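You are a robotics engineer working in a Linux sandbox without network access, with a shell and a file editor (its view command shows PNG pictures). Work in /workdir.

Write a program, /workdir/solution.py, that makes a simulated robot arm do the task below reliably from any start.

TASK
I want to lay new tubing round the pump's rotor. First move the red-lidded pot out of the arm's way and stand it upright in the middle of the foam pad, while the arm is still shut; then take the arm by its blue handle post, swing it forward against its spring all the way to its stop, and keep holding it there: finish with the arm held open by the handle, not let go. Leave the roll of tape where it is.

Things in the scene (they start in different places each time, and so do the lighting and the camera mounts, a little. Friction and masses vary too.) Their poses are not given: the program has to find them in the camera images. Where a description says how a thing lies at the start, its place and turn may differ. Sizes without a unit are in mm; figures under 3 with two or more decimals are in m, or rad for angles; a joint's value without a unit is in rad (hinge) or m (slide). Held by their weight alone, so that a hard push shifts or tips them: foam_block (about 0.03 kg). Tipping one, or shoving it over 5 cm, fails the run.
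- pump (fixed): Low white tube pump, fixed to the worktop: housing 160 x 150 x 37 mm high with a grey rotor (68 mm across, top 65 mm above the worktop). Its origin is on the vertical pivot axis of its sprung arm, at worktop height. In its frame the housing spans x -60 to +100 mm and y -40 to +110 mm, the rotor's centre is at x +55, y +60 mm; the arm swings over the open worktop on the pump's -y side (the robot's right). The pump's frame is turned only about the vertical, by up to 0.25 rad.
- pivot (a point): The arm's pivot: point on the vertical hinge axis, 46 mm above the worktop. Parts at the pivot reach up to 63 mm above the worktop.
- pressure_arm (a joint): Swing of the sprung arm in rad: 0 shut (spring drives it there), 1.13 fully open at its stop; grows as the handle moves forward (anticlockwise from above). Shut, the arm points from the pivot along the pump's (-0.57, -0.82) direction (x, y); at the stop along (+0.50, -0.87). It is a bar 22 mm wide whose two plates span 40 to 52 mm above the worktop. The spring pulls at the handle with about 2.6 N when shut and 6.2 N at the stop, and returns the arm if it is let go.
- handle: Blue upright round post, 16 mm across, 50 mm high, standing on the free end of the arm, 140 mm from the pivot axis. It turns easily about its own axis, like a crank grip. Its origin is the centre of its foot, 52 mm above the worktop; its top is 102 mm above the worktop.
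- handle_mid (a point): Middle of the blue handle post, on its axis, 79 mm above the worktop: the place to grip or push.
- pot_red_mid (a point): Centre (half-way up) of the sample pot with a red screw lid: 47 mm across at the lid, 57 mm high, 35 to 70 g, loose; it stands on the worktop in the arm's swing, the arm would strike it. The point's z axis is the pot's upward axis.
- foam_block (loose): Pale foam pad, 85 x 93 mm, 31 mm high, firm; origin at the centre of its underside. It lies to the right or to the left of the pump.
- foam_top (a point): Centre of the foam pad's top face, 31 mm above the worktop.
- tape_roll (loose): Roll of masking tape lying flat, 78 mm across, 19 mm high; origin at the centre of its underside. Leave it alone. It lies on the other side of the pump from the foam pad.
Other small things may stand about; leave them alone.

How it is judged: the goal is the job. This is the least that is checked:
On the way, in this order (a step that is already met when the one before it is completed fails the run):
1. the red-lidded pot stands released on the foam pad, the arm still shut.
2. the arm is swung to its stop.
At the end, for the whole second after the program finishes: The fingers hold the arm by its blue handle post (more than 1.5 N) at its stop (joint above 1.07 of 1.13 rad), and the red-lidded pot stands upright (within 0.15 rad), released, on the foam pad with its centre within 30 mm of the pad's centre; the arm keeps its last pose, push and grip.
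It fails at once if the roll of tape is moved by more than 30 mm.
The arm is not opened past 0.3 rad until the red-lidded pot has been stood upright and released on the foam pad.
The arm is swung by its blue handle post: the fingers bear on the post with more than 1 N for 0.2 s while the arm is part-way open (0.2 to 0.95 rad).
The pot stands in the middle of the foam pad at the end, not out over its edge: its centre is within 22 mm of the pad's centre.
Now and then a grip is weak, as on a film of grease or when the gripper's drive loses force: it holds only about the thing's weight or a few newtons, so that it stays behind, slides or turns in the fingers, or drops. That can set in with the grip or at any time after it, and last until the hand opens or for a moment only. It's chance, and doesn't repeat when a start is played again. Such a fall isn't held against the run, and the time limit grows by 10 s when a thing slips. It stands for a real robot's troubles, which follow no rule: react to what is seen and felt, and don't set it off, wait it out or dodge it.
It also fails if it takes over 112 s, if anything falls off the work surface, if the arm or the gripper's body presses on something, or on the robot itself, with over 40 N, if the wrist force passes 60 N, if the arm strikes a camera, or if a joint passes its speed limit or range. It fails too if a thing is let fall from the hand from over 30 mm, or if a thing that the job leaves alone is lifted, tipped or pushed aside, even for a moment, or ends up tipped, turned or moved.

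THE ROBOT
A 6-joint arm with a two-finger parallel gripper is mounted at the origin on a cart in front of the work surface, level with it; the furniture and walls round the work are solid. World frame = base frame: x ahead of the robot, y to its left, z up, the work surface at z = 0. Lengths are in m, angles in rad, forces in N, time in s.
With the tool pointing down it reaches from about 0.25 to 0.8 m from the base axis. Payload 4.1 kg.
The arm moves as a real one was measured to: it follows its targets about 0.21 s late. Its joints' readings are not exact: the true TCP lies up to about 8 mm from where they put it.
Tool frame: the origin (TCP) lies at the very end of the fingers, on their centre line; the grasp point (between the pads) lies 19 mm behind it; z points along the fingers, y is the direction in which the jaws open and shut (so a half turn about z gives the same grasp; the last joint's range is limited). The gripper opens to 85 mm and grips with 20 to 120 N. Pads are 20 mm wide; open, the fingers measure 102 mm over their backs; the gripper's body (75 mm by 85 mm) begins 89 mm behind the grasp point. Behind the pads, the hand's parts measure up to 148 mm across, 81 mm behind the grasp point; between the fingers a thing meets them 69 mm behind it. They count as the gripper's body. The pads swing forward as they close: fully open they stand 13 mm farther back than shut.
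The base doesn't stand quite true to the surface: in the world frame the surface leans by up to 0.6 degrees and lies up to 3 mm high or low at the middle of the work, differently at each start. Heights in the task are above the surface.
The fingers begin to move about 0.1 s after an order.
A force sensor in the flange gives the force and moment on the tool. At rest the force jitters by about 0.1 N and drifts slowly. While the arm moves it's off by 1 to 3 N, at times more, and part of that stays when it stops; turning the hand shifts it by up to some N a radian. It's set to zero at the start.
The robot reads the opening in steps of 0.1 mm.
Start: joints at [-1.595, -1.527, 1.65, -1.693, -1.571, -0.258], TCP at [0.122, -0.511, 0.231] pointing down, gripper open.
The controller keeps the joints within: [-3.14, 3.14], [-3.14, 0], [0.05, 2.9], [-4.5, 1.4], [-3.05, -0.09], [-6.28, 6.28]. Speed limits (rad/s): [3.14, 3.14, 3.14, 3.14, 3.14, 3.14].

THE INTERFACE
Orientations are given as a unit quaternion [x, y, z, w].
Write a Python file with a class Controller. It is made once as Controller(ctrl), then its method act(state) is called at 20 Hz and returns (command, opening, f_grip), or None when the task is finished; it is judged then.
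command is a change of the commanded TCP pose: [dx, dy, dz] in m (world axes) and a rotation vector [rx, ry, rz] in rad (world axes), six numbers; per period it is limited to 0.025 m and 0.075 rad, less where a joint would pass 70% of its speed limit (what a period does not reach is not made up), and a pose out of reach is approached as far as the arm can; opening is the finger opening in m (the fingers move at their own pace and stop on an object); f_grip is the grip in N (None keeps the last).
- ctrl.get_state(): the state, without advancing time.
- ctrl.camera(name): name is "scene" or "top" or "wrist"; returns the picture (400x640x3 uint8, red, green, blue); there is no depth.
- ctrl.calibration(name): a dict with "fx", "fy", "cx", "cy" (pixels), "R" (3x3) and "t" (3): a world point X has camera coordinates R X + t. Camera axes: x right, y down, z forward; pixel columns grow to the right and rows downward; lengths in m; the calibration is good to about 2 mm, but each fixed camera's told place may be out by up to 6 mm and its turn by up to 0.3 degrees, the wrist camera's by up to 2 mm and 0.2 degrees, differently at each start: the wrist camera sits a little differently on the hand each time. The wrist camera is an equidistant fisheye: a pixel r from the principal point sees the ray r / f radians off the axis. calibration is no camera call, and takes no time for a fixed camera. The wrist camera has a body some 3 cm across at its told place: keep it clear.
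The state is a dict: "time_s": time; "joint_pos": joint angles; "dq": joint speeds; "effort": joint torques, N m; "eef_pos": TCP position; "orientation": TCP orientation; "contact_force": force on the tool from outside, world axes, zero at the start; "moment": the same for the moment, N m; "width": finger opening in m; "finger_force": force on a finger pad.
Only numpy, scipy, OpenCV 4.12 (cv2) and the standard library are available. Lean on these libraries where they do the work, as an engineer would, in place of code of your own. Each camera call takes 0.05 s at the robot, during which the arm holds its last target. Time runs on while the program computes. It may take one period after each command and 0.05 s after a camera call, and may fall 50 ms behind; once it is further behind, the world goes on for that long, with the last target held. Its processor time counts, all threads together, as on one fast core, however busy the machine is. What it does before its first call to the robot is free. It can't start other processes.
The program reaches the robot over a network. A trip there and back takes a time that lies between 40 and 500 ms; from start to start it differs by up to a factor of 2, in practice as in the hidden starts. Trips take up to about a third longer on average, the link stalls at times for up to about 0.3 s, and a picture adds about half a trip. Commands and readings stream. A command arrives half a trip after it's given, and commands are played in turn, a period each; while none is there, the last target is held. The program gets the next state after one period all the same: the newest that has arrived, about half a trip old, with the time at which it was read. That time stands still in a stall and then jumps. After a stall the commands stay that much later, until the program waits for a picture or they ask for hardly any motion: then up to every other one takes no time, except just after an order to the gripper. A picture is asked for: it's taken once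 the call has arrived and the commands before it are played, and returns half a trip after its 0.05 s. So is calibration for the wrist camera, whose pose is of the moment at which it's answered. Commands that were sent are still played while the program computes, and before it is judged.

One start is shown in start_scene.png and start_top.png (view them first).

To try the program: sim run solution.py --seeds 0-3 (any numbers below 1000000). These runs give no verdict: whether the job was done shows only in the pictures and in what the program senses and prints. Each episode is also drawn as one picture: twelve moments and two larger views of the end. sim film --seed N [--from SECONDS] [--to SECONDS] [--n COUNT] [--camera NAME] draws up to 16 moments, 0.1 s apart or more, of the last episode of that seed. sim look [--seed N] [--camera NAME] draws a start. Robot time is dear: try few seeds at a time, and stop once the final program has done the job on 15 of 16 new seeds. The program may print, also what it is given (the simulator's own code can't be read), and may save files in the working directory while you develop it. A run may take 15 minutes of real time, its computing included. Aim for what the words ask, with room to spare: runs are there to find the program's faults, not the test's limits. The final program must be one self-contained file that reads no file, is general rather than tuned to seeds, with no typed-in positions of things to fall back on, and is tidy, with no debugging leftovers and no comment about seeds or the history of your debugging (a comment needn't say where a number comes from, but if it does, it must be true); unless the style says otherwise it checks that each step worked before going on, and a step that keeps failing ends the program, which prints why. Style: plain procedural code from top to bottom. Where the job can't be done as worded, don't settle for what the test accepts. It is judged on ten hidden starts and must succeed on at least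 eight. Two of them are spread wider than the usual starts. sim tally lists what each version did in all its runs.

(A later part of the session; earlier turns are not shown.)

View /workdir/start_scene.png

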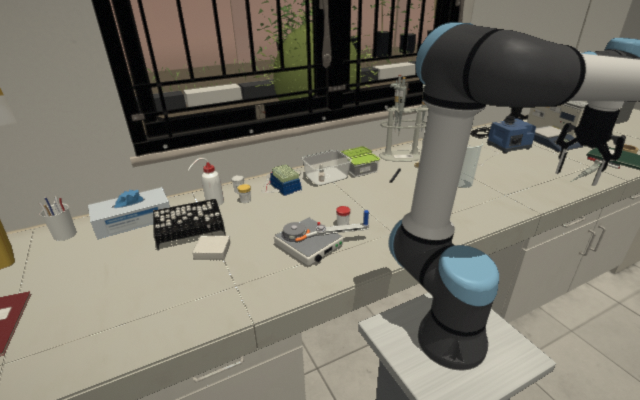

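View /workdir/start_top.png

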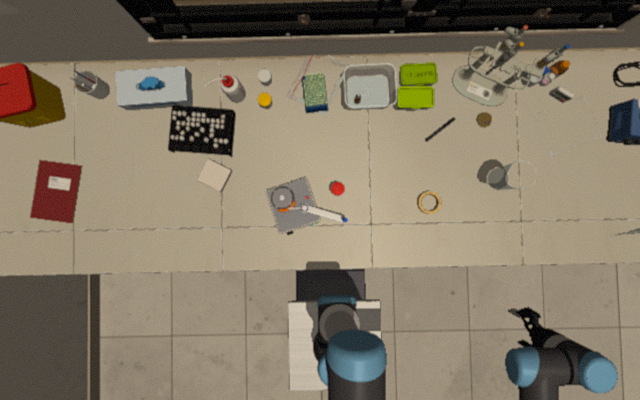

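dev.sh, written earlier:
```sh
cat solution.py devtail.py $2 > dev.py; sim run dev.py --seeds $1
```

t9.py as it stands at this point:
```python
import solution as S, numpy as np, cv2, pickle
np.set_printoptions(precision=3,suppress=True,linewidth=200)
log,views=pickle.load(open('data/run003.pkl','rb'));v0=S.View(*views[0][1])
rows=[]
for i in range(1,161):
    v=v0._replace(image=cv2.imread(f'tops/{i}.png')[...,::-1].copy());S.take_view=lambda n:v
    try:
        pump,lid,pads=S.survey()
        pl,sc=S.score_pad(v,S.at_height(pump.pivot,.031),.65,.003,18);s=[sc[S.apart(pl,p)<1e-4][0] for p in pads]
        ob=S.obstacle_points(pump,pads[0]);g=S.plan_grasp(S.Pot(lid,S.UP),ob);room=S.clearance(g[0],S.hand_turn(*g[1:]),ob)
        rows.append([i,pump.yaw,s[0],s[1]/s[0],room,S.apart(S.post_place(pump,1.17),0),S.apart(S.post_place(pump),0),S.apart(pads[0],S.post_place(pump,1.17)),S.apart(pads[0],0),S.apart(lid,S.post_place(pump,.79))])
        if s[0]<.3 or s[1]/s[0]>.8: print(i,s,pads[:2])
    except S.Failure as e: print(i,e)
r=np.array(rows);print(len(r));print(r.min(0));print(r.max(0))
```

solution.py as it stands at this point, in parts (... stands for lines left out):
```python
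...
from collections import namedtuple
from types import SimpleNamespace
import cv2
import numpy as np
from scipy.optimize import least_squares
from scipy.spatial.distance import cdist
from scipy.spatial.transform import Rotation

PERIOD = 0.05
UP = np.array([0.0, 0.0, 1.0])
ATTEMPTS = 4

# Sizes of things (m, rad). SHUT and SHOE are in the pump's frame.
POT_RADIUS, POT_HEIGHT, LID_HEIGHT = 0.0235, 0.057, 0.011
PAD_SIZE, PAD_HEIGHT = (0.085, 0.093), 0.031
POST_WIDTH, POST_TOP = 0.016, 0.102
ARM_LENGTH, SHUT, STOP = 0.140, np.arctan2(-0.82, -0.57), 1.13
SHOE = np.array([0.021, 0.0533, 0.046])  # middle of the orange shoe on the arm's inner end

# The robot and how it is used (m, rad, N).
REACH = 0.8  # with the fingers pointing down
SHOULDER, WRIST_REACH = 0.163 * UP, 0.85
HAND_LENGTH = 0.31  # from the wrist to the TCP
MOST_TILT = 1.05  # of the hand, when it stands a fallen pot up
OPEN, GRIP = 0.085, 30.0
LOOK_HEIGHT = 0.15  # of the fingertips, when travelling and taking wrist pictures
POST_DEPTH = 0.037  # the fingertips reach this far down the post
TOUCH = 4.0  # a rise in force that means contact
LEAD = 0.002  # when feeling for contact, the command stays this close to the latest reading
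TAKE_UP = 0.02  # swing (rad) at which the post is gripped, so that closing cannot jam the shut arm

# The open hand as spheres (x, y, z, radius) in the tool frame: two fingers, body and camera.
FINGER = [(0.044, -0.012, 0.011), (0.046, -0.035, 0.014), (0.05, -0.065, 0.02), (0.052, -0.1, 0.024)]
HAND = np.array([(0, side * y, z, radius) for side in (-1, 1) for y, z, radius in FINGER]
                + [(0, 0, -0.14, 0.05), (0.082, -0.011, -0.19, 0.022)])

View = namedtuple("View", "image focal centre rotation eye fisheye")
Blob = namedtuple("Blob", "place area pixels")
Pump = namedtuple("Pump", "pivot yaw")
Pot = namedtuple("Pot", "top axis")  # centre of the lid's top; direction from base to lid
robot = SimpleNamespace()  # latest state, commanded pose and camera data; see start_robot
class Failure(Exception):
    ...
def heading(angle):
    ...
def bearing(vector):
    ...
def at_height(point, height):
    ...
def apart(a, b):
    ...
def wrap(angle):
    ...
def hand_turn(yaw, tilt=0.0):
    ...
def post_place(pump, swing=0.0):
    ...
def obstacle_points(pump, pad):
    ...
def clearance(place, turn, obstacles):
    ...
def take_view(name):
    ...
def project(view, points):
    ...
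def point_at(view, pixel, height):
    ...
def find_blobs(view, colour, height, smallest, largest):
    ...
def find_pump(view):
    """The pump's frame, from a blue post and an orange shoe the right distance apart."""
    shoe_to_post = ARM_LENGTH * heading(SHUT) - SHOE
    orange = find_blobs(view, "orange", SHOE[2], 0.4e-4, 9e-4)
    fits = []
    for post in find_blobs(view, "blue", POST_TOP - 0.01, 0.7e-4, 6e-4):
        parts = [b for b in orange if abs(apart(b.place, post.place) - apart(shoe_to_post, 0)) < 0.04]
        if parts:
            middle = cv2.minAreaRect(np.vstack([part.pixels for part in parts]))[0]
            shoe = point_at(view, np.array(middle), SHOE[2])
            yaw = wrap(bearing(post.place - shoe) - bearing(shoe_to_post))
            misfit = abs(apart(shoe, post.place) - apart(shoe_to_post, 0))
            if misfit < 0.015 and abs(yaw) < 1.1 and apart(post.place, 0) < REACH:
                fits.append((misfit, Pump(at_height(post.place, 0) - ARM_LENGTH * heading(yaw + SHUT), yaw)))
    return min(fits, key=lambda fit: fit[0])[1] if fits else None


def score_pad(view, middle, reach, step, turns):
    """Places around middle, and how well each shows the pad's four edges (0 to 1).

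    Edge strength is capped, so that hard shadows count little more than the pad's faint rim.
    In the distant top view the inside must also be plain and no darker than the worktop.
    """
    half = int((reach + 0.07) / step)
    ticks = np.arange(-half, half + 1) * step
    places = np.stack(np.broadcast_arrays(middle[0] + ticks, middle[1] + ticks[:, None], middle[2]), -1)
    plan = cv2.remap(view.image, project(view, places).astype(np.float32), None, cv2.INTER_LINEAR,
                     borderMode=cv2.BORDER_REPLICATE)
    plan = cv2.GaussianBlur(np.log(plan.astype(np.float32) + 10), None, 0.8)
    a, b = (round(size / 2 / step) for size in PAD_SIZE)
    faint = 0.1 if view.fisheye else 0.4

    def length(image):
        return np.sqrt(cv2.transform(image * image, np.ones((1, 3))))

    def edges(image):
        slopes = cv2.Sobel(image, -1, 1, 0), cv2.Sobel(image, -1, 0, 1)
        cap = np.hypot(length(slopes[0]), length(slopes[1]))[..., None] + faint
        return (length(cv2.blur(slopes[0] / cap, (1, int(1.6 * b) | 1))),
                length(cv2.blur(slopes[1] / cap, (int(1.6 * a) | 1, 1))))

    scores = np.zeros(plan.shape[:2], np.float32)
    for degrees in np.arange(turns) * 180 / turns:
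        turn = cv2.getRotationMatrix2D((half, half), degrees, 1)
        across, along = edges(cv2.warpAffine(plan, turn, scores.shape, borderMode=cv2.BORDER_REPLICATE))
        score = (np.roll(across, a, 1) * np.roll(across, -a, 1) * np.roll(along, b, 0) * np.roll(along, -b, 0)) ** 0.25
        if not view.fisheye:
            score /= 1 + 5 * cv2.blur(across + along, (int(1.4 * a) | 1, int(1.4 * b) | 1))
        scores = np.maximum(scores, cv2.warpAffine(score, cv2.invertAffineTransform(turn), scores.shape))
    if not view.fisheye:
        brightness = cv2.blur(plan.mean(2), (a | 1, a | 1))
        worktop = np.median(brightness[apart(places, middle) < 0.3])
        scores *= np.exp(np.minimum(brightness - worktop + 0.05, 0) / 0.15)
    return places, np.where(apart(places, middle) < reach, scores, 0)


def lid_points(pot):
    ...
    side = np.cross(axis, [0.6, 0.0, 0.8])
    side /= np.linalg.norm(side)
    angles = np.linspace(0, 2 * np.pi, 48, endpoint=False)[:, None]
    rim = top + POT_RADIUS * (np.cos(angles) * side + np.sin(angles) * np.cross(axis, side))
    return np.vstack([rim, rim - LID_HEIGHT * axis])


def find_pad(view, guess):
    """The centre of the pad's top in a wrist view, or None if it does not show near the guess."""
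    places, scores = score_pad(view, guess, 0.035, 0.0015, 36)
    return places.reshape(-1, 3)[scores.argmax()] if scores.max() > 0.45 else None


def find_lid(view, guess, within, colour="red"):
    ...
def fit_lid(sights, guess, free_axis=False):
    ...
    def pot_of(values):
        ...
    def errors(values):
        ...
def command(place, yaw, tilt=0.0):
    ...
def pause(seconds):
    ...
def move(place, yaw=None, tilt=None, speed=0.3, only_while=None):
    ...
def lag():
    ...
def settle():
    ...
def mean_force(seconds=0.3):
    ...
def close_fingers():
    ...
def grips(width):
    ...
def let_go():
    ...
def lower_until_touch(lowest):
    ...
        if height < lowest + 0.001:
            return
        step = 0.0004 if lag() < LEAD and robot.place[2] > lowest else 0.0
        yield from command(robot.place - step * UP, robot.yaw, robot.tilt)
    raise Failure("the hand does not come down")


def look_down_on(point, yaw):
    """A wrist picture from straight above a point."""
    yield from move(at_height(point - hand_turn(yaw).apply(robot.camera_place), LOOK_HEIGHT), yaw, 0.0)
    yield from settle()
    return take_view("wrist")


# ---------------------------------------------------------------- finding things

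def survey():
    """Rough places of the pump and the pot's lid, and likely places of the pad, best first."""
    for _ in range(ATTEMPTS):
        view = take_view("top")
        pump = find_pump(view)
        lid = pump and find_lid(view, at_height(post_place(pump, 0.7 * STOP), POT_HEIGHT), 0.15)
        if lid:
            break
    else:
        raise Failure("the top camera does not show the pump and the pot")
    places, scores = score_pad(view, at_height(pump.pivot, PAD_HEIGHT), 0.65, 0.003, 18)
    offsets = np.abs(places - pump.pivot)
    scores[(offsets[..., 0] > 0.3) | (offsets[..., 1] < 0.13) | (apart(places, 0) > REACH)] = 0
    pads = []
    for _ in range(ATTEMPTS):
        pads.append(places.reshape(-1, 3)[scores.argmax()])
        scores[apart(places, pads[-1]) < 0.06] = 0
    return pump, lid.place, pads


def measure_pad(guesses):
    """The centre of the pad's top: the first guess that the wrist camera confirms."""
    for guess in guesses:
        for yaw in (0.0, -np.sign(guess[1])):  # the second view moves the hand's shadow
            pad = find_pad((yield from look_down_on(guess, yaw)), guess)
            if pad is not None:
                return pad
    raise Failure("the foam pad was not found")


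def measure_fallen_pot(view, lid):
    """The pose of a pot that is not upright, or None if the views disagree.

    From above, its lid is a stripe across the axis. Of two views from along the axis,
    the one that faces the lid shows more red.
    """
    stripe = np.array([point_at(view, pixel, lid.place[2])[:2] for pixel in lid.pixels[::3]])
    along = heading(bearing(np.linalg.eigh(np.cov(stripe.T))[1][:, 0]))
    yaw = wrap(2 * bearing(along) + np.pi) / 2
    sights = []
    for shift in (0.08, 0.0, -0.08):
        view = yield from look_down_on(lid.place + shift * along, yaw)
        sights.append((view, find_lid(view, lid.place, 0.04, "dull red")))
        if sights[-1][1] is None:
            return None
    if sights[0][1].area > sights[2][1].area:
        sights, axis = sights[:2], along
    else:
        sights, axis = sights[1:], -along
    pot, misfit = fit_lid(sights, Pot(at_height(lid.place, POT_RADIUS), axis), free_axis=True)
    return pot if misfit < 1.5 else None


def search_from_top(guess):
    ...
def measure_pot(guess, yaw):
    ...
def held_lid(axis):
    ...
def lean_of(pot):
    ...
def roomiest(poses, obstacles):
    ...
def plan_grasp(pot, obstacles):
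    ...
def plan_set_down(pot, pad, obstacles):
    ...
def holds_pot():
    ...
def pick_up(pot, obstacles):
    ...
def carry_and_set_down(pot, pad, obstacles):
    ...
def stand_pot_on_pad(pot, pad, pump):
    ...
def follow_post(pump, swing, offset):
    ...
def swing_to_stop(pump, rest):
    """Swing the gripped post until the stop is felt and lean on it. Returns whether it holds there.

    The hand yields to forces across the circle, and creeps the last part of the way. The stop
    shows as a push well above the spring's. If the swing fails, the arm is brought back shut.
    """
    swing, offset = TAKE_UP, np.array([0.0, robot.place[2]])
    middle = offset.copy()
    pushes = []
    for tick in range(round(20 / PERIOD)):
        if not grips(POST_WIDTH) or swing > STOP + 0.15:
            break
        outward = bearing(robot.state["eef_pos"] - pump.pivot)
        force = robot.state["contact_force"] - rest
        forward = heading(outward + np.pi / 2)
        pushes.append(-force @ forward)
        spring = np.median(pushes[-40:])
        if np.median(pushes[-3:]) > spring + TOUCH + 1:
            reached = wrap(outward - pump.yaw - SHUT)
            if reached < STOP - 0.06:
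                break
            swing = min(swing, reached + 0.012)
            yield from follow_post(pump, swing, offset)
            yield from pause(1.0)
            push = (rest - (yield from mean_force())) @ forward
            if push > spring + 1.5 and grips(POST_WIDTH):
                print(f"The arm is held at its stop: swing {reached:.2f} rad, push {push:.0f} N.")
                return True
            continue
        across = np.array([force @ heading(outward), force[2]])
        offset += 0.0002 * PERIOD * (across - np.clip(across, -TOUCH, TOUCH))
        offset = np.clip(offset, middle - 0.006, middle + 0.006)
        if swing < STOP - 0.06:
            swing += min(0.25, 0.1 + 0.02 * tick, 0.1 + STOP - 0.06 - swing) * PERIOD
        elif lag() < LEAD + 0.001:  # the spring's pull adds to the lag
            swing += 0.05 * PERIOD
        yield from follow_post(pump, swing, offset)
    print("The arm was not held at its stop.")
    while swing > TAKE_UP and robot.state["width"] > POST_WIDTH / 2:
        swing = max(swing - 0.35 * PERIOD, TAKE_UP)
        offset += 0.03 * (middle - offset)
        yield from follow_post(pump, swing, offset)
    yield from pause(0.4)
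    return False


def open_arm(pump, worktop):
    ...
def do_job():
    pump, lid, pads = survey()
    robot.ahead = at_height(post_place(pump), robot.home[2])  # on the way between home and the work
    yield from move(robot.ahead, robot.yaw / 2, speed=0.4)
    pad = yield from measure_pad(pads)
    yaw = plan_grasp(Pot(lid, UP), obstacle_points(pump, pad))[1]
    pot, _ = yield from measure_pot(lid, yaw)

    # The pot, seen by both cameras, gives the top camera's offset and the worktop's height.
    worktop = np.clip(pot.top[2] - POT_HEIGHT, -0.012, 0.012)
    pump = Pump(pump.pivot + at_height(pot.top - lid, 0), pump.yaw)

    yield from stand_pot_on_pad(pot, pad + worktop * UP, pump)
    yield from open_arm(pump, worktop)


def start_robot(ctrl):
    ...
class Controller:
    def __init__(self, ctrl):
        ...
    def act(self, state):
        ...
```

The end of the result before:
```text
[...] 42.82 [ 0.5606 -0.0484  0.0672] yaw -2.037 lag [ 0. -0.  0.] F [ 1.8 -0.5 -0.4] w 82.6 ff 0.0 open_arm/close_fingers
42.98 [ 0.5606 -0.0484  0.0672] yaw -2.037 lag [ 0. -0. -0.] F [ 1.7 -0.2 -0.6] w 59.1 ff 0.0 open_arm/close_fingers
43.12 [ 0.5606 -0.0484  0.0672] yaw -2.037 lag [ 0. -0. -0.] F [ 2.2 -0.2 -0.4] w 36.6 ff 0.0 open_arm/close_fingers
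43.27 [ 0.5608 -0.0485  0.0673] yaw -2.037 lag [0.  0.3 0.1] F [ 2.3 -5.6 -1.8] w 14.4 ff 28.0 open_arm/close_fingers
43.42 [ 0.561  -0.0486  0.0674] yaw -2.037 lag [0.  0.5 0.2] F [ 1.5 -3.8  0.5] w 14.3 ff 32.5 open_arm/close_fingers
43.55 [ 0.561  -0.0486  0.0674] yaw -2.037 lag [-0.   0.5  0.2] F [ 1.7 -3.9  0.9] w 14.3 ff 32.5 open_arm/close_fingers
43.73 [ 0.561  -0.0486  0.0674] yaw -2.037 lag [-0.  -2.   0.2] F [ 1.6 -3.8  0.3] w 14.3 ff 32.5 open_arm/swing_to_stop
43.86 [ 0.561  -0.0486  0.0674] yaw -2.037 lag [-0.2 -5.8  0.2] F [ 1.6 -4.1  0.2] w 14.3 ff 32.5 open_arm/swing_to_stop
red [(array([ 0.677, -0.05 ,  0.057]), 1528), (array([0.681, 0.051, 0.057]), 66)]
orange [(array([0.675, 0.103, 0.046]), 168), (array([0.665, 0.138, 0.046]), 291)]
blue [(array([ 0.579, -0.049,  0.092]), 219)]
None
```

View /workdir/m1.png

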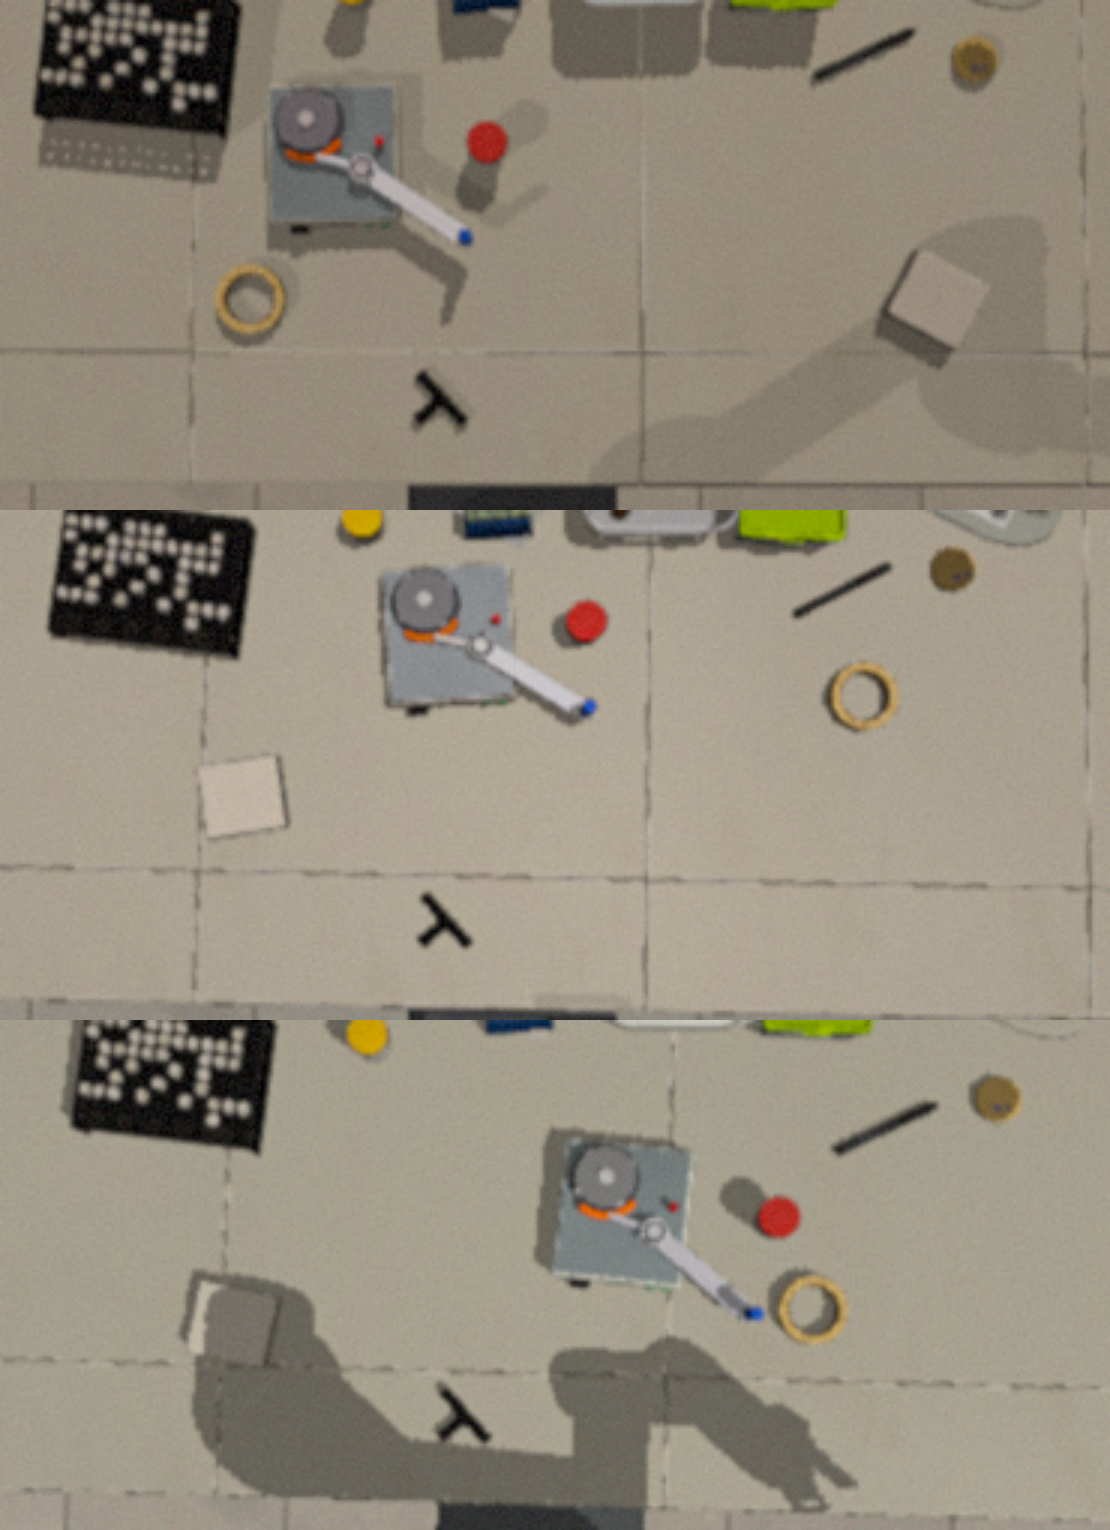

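```bash
cd /workdir; python3 - <<'E'
s=open('solution.py').read()
def rep(a,b):
    global s
    assert s.count(a)==1,a
    s=s.replace(a,b)
rep("TAKE_UP = 0.02 ","TAKE_UP = 0.045 ")
rep("ARM_LENGTH, SHUT, STOP = 0.140, np.arctan2(-0.82, -0.57), 1.13\n","ARM_LENGTH, SHUT, STOP = 0.140, np.arctan2(-0.82, -0.57), 1.13\nSPRING = 6.2  # N at the post, with the arm at its stop\n")
rep("spring = np.median(pushes[-40:])","spring = max(np.median(pushes[-40:]), SPRING)")
a=s.index('    fits = []\n'); b=s.index('    return min(fits')
s=s[:a]+'''    shoes = []
    for blob in orange:  # the arm's link cuts the shoe in two
        pixels = np.vstack([part.pixels for part in orange if apart(part.place, blob.place) < 0.055])
        shoes.append(point_at(view, np.array(cv2.minAreaRect(pixels)[0]), SHOE[2]))
    fits = []
    for post in find_blobs(view, "blue", POST_TOP - 0.01, 0.7e-4, 6e-4):
        for shoe in shoes:
            yaw = wrap(bearing(post.place - shoe) - bearing(shoe_to_post))
            misfit = abs(apart(shoe, post.place) - apart(shoe_to_post, 0))
            if misfit < 0.015 and abs(yaw) < 1.1 and max(apart(post.place, 0), apart(shoe, 0)) < REACH:
                fits.append((misfit, Pump(at_height(post.place, 0) - ARM_LENGTH * heading(yaw + SHUT), yaw)))
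'''+s[b:]
rep("scores *= np.exp(np.minimum(brightness - worktop + 0.05, 0) / 0.15)","scores *= np.clip(np.exp((brightness - worktop + 0.05) / 0.15), 0.5, 1)")
rep("In the distant top view the inside must also be plain and no darker than the worktop.","In the distant top view, an inside that is patterned or darker than the worktop scores less.")
rep('''def look_down_on(point, yaw):''','''def look_down_on(point, yaw, height=LOOK_HEIGHT):''')
rep("apply(robot.camera_place), LOOK_HEIGHT), yaw, 0.0)","apply(robot.camera_place), height), yaw, 0.0)")
a=s.index('def survey'); b=s.index('def measure_fallen_pot')
s=s[:a]+'''def survey():
    """Rough places of the pump and the pot's lid, and the top view that shows them."""
    for _ in range(ATTEMPTS):
        view = take_view("top")
        pump = find_pump(view)
        lid = pump and find_lid(view, at_height(post_place(pump, 0.7 * STOP), POT_HEIGHT), 0.15)
        if lid:
            return pump, lid.place, view
    raise Failure("the top camera does not show the pump and the pot")


def score_bench(view, pump):
    """Places beside the pump and within reach, and how much each looks like the pad in a top view."""
    places, scores = score_pad(view, at_height(pump.pivot, PAD_HEIGHT), 0.65, 0.003, 18)
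    offsets, radii = np.abs(places - pump.pivot), apart(places, 0)
    allowed = (offsets[..., 0] < 0.3) & (offsets[..., 1] > 0.13) & (radii > 0.33) & (radii < REACH)
    return places[allowed], scores[allowed]


def measure_pad(top_view, pump):
    """The centre of the pad's top: the likeliest place that the wrist camera confirms."""
    places, scores = score_bench(top_view, pump)
    untried = np.ones(len(places), bool)
    for _ in range(ATTEMPTS):
        best = np.argmax(scores * untried)
        guess = places[best]
        height = LOOK_HEIGHT if scores[best] > 0.3 else robot.home[2]  # a doubtful place may hold something tall
        for yaw in (0.0, -np.sign(guess[1])):  # the second view moves the hand's shadow
            pad = find_pad((yield from look_down_on(guess, yaw, height)), guess)
            if pad is not None:
                return pad
        untried &= apart(places, guess) > 0.06
        scores = np.maximum(scores, score_bench(take_view("top"), pump)[1])  # the robot's shadow has moved
    raise Failure("the foam pad was not found")


'''+s[b:]
rep("pump, lid, pads = survey()","pump, lid, top_view = survey()")
rep("measure_pad(pads)","measure_pad(top_view, pump)")
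open('solution.py','w').write(s)
E
cat > t9.py <<'E'
import solution as S, numpy as np, cv2, pickle
np.set_printoptions(precision=3,suppress=True,linewidth=200)
log,views=pickle.load(open('data/run003.pkl','rb'));v0=S.View(*views[0][1])
rows=[];out=[]
for i in range(1,161):
    v=v0._replace(image=cv2.imread(f'tops/{i}.png')[...,::-1].copy());S.take_view=lambda n:v
    try:
        pump,lid,_=S.survey()
        pl,sc=S.score_bench(v,pump);p=pl[sc.argmax()];s0=sc.max();sc=sc*(S.apart(pl,p)>.06)
        rows.append([i,pump.yaw,s0,sc.max()/s0,S.apart(lid,S.post_place(pump,.79))])
        if s0<.3 or sc.max()/s0>.8: print(i,s0,sc.max(),p,pl[sc.argmax()])
        im=v.image
        for q in (p,pump.pivot+.06*S.UP):cv2.circle(im,tuple(S.project(v,q).round().astype(int).tolist()),3,(255,0,255),-1)
        if i>60: out.append(cv2.resize(im[115:275,160:500,::-1],None,fx=.8,fy=.8,interpolation=cv2.INTER_AREA))
    except S.Failure as e: print(i,e)
r=np.array(rows);print(len(r));print(r.min(0));print(r.max(0))
while len(out)%7: out.append(out[0]*0)
cv2.imwrite('m.png',np.vstack([np.hstack(out[i:i+7]) for i in range(0,len(out),7)]))
E
python3 t9.py; sh dev.sh 1015,117,87,101
```

View /workdir/m.png

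```text
87 0.24816571 0.23379418 [0.559 0.351 0.031] [ 0.763 -0.063  0.031]
117 0.27580386 0.18687154 [0.37  0.029 0.031] [0.385 0.149 0.031]
132 0.25407737 0.20016241 [ 0.301 -0.349  0.031] [ 0.517 -0.403  0.031]
160
[ 1.    -0.576  0.248  0.286  0.   ]
[160.      0.747   0.537   0.942   0.026]
seed 1015: ran (47.62 s, 0.37 s of it while the program computed)
  peaks (forces smoothed over 0.04 s; joint_speed as a share of its limit): {'wrist_N': 20.93, 'joint_speed': 0.29}
  printed:
       Pump(pivot=array([0.6151, 0.0881, 0.    ]), yaw=np.float64(0.14603106905665975))
      pad [0.5941 0.4061 0.031 ] [0.6046 0.3896 0.031 ] 0.70
      grasp [ 0.6473 -0.0489  0.0245] 0.00 0.00 room 0.045
      10.2 lid [ 0.6582 -0.0646  0.0591] [0. 0. 1.] 0.21 area 17.7
      grasp [ 0.6582 -0.0646  0.0266] 0.00 0.00 room 0.045
      14.3 lid [ 0.6564 -0.067   0.0602] [0. 0. 1.] 0.74 area 17.6
      15.7 lid [ 0.6564 -0.0668  0.0721] [0. 0. 1.] 0.41 area 18.1
      20.4 lid [0.6022 0.387  0.1475] [0. 0. 1.] 0.54 area 17.8
      28.0 lid [0.608  0.3881 0.0916] [0. 0. 1.] 0.20 area 17.6
      pad [0.6046 0.3896 0.0331] [0.6046 0.3911 0.0331] 0.71
    The pot stands 4 mm from the pad's centre.
       Pump(pivot=array([0.6236, 0.0767, 0.    ]), yaw=np.float64(0.11841567777611006))
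    The arm is held at its stop: swing 1.18 rad, push 13 N.
    saved data/run021.pkl
seed 117: ran (64.78 s, 0.97 s of it while the program computed)
  peaks (forces smoothed over 0.04 s; joint_speed as a share of its limit): {'wrist_N': 22.52, 'joint_speed': 0.42}
  printed:
       Pump(pivot=array([ 0.5711, -0.1071,  0.    ]), yaw=np.float64(-0.08465436160223883))
      pad [0.3671 0.0369 0.031 ] [0.3761 0.0429 0.031 ] 0.22
      pad [0.3671 0.0369 0.031 ] [0.3761 0.0699 0.031 ] 0.22
      pad [0.3071 0.2439 0.031 ] [0.2831 0.2604 0.031 ] 0.18
      pad [0.3071 0.2439 0.031 ] [0.2996 0.2634 0.031 ] 0.17
      pad [0.4571 0.3639 0.031 ] [0.4676 0.3609 0.031 ] 0.74
      grasp [ 0.5903 -0.2462  0.0245] 0.00 0.00 room 0.042
      23.9 lid [ 0.5976 -0.258   0.0556] [0. 0. 1.] 0.27 area 17.2
      grasp [ 0.5976 -0.258   0.0231] 0.00 0.00 room 0.041
      28.2 lid [ 0.5978 -0.259   0.0587] [0. 0. 1.] 0.67 area 18.8
      29.9 lid [ 0.5975 -0.2588  0.0701] [0. 0. 1.] 0.68 area 18.7
      36.0 lid [0.4674 0.3601 0.1495] [0. 0. 1.] 0.75 area 18.6
      43.2 lid [0.4688 0.359  0.0893] [0. 0. 1.] 0.23 area 17.8
      pad [0.4676 0.3609 0.0296] [0.4676 0.3609 0.0296] 0.78
    The pot stands 2 mm from the pad's centre.
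       Pump(pivot=array([ 0.5747, -0.118 ,  0.    ]), yaw=np.float64(-0.10273962287988558))
    The arm is held at its stop: swing 1.18 rad, push 11 N.
    saved data/run024.pkl
seed 87: ran (53.33 s, 0.22 s of it while the program computed)
  peaks (forces smoothed over 0.04 s; joint_speed as a share of its limit): {'wrist_N': 5.96, 'joint_speed': 0.41}
  printed:
       Pump(pivot=array([0.6165, 0.1817, 0.    ]), yaw=np.float64(0.025838553437629308))
      pad [0.5535 0.3287 0.031 ] [0.5655 0.3377 0.031 ] 0.45
      pad [0.5535 0.3287 0.031 ] [0.564  0.3392 0.031 ] 0.50
      grasp [0.6461 0.0405 0.0245] 0.00 0.00 room 0.046
      12.1 lid [0.6521 0.0391 0.0563] [0. 0. 1.] 0.19 area 17.3
      grasp [0.6521 0.0391 0.0238] 0.00 0.00 room 0.046
      16.1 lid [0.6524 0.0393 0.0585] [0. 0. 1.] 0.67 area 18.6
      17.6 lid [0.6521 0.0393 0.07  ] [0. 0. 1.] 0.66 area 18.5
      21.5 lid [0.564  0.3393 0.1492] [0. 0. 1.] 0.70 area 18.5
      32.3 lid [0.5641 0.3324 0.0531] [0. 0. 1.] 0.25 area 13.5
      pad [0.564  0.3392 0.0303] [0.5385 0.3392 0.0303] 0.46
      grasp [0.5641 0.3324 0.0206] 1.44 0.00 room 0.010
      37.8 lid [0.5644 0.3341 0.0563] [0. 0. 1.] 0.60 area 18.8
      39.3 lid [0.5642 0.3339 0.0677] [0. 0. 1.] 0.62 area 18.7
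      41.4 lid [0.5386 0.3407 0.1221] [0. 0. 1.] 0.72 area 18.7
      51.9 lid [0.5441 0.3376 0.0526] [0. 0. 1.] 0.21 area 13.4
      pad [0.5385 0.3392 0.0303] [0.5655 0.3332 0.0303] 0.43
    Stopped: the hand cannot reach the pot, or has no room round it
    saved data/run023.pkl
seed 101: ran (48.72 s, 0.35 s of it while the program computed)
  peaks (forces smoothed over 0.04 s; joint_speed as a share of its limit): {'wrist_N': 22.68, 'joint_speed': 0.28}
  printed:
       Pump(pivot=array([0.6721, 0.0632, 0.    ]), yaw=np.float64(0.07895472614330012))
      pad [0.4951 0.3242 0.031 ] [0.4996 0.3287 0.031 ] 0.79
      grasp [ 0.7023 -0.0557  0.0245] -0.39 0.00 room 0.031
      10.5 lid [ 0.7051 -0.0629  0.0606] [0. 0. 1.] 0.16 area 17.9
      grasp [ 0.7051 -0.0629  0.0281] -0.39 0.00 room 0.031
      14.6 lid [ 0.7041 -0.0636  0.0614] [0. 0. 1.] 0.78 area 18.3
      16.2 lid [ 0.7038 -0.0635  0.073 ] [0. 0. 1.] 0.78 area 18.2
      20.8 lid [0.4987 0.3282 0.1385] [0. 0. 1.] 0.72 area 18.3
      30.0 lid [0.5003 0.3273 0.0859] [0. 0. 1.] 0.20 area 16.6
      pad [0.4996 0.3287 0.0346] [0.4996 0.3302 0.0346] 0.75
    The pot stands 3 mm from the pad's centre.
       Pump(pivot=array([0.6734, 0.0587, 0.    ]), yaw=np.float64(0.055813843149474796))
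    The arm is held at its stop: swing 1.16 rad, push 19 N.
    saved data/run022.pkl
seed 87 drawn, picture: /workdir/pics/film_41_87.png
seed 101 drawn, picture: /workdir/pics/film_41_101.png
seed 117 drawn, picture: /workdir/pics/film_41_117.png
seed 1015 drawn, picture: /workdir/pics/film_41_1015.png
4 run
```

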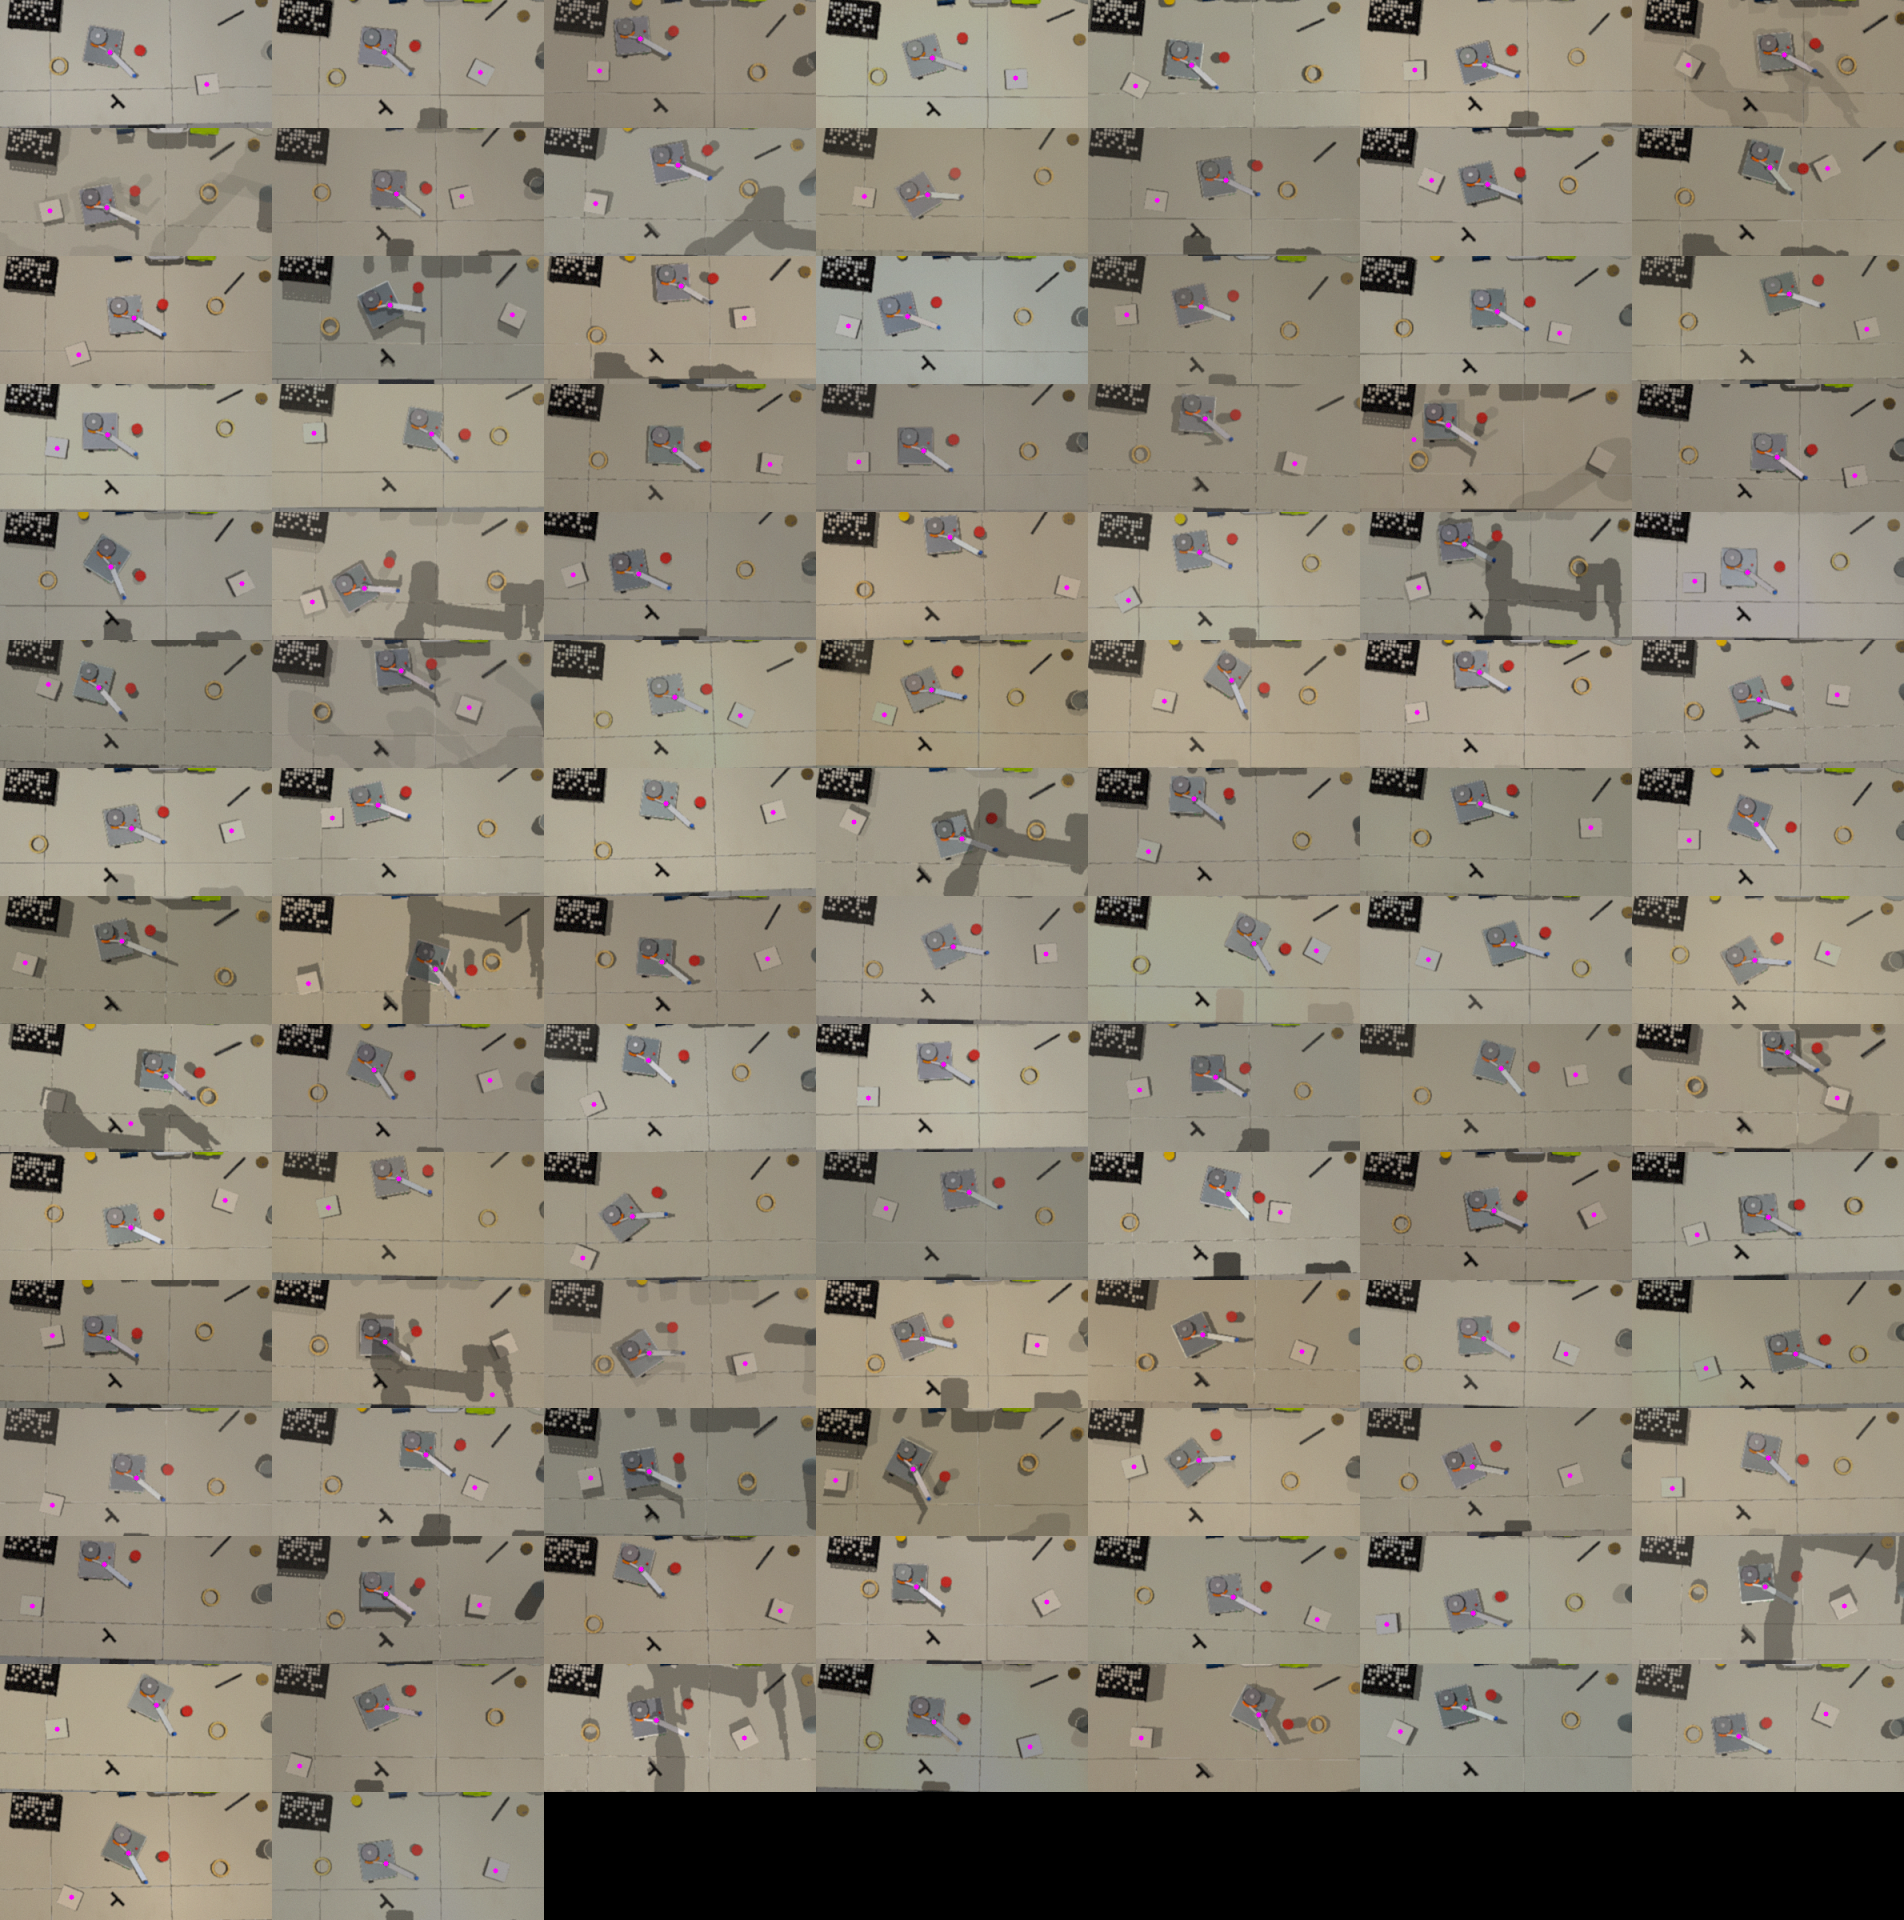

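```bash
cd /workdir; python3 - <<'E'
s=open('solution.py').read()
def rep(a,b):
    global s
    assert s.count(a)==1,a
    s=s.replace(a,b)
rep("def find_pad(view, guess):","def find_pad(view, guess, least_score=0.6):")
rep("scores.max() > 0.45 ","scores.max() > least_score ")
a=s.index('def measure_pad'); b=s.index('def measure_fallen_pot')
s=s[:a]+'''def measure_pad(top_view, pump):
    """The centre of the pad's top: the likeliest place that the wrist camera confirms."""
    places, scores = score_bench(top_view, pump)
    untried = np.ones(len(places), bool)
    for _ in range(ATTEMPTS):
        if scores[untried].max() < CLEAR_PAD:  # the robot's shadow may have hidden it, and has moved since
            scores = np.maximum(scores, score_bench(take_view("top"), pump)[1])
        best = np.argmax(scores * untried)
        guess = places[best]
        # A doubtful place needs better proof, and something tall may stand there.
        height, least_score = (LOOK_HEIGHT, 0.5) if scores[best] >= CLEAR_PAD else (robot.home[2], 0.6)
        for yaw in (0.0, -np.sign(guess[1])):  # the second view moves the hand's shadow
            pad = find_pad((yield from look_down_on(guess, yaw, height)), guess, least_score)
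            if pad is not None:
                return pad
        untried &= apart(places, guess) > 0.06
    raise Failure("the foam pad was not found")


'''+s[b:]
rep("ATTEMPTS = 4\n","ATTEMPTS = 4\nCLEAR_PAD = 0.3  # score of a pad that shows clearly in the top view\n")
open('solution.py','w').write(s)
E
sh dev.sh 87,132,117 | grep -v -e lid -e grasp -e Pump
```

```text
seed 87: ran (50.46 s, 0.95 s of it while the program computed)
  peaks (forces smoothed over 0.04 s; joint_speed as a share of its limit): {'wrist_N': 5.96, 'joint_speed': 0.36}
  printed:
      pad [0.5535 0.3287 0.031 ] [0.564  0.3377 0.031 ] 0.44
      pad [0.5535 0.3287 0.031 ] [0.564  0.3392 0.031 ] 0.50
      pad [0.3195 0.3857 0.031 ] [0.3165 0.4202 0.031 ] 0.25
      pad [0.3195 0.3857 0.031 ] [0.3195 0.4202 0.031 ] 0.21
      pad [ 0.7665 -0.0823  0.031 ] [ 0.7755 -0.0883  0.031 ] 0.69
    The grip on the pot did not hold.
      pad [ 0.7755 -0.0883  0.0301] [ 0.7935 -0.0883  0.0301] 0.54
    Stopped: the hand cannot reach the pot, or has no room round it
    saved data/run026.pkl
seed 132: ran (44.18 s, 0.47 s of it while the program computed)
  peaks (forces smoothed over 0.04 s; joint_speed as a share of its limit): {'wrist_N': 22.16, 'joint_speed': 0.48}
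  printed:
      pad [ 0.5319 -0.4332  0.031 ] [ 0.5304 -0.4407  0.031 ] 0.80
      pad [ 0.5304 -0.4407  0.0342] [ 0.5304 -0.4422  0.0342] 0.71
    The pot stands 1 mm from the pad's centre.
    The arm is held at its stop: swing 1.17 rad, push 16 N.
    saved data/run025.pkl
seed 117: ran (53.67 s, 0.46 s of it while the program computed)
  peaks (forces smoothed over 0.04 s; joint_speed as a share of its limit): {'wrist_N': 23.22, 'joint_speed': 0.26}
  printed:
      pad [0.4571 0.3699 0.031 ] [0.4676 0.3609 0.031 ] 0.76
      pad [0.4676 0.3609 0.0295] [0.4676 0.3609 0.0295] 0.78
    The pot stands 2 mm from the pad's centre.
    The arm is held at its stop: swing 1.18 rad, push 11 N.
    saved data/run027.pkl
seed 87 drawn, picture: /workdir/pics/film_44_87.png
seed 117 drawn, picture: /workdir/pics/film_44_117.png
seed 132 drawn, picture: /workdir/pics/film_44_132.png
3 run
```

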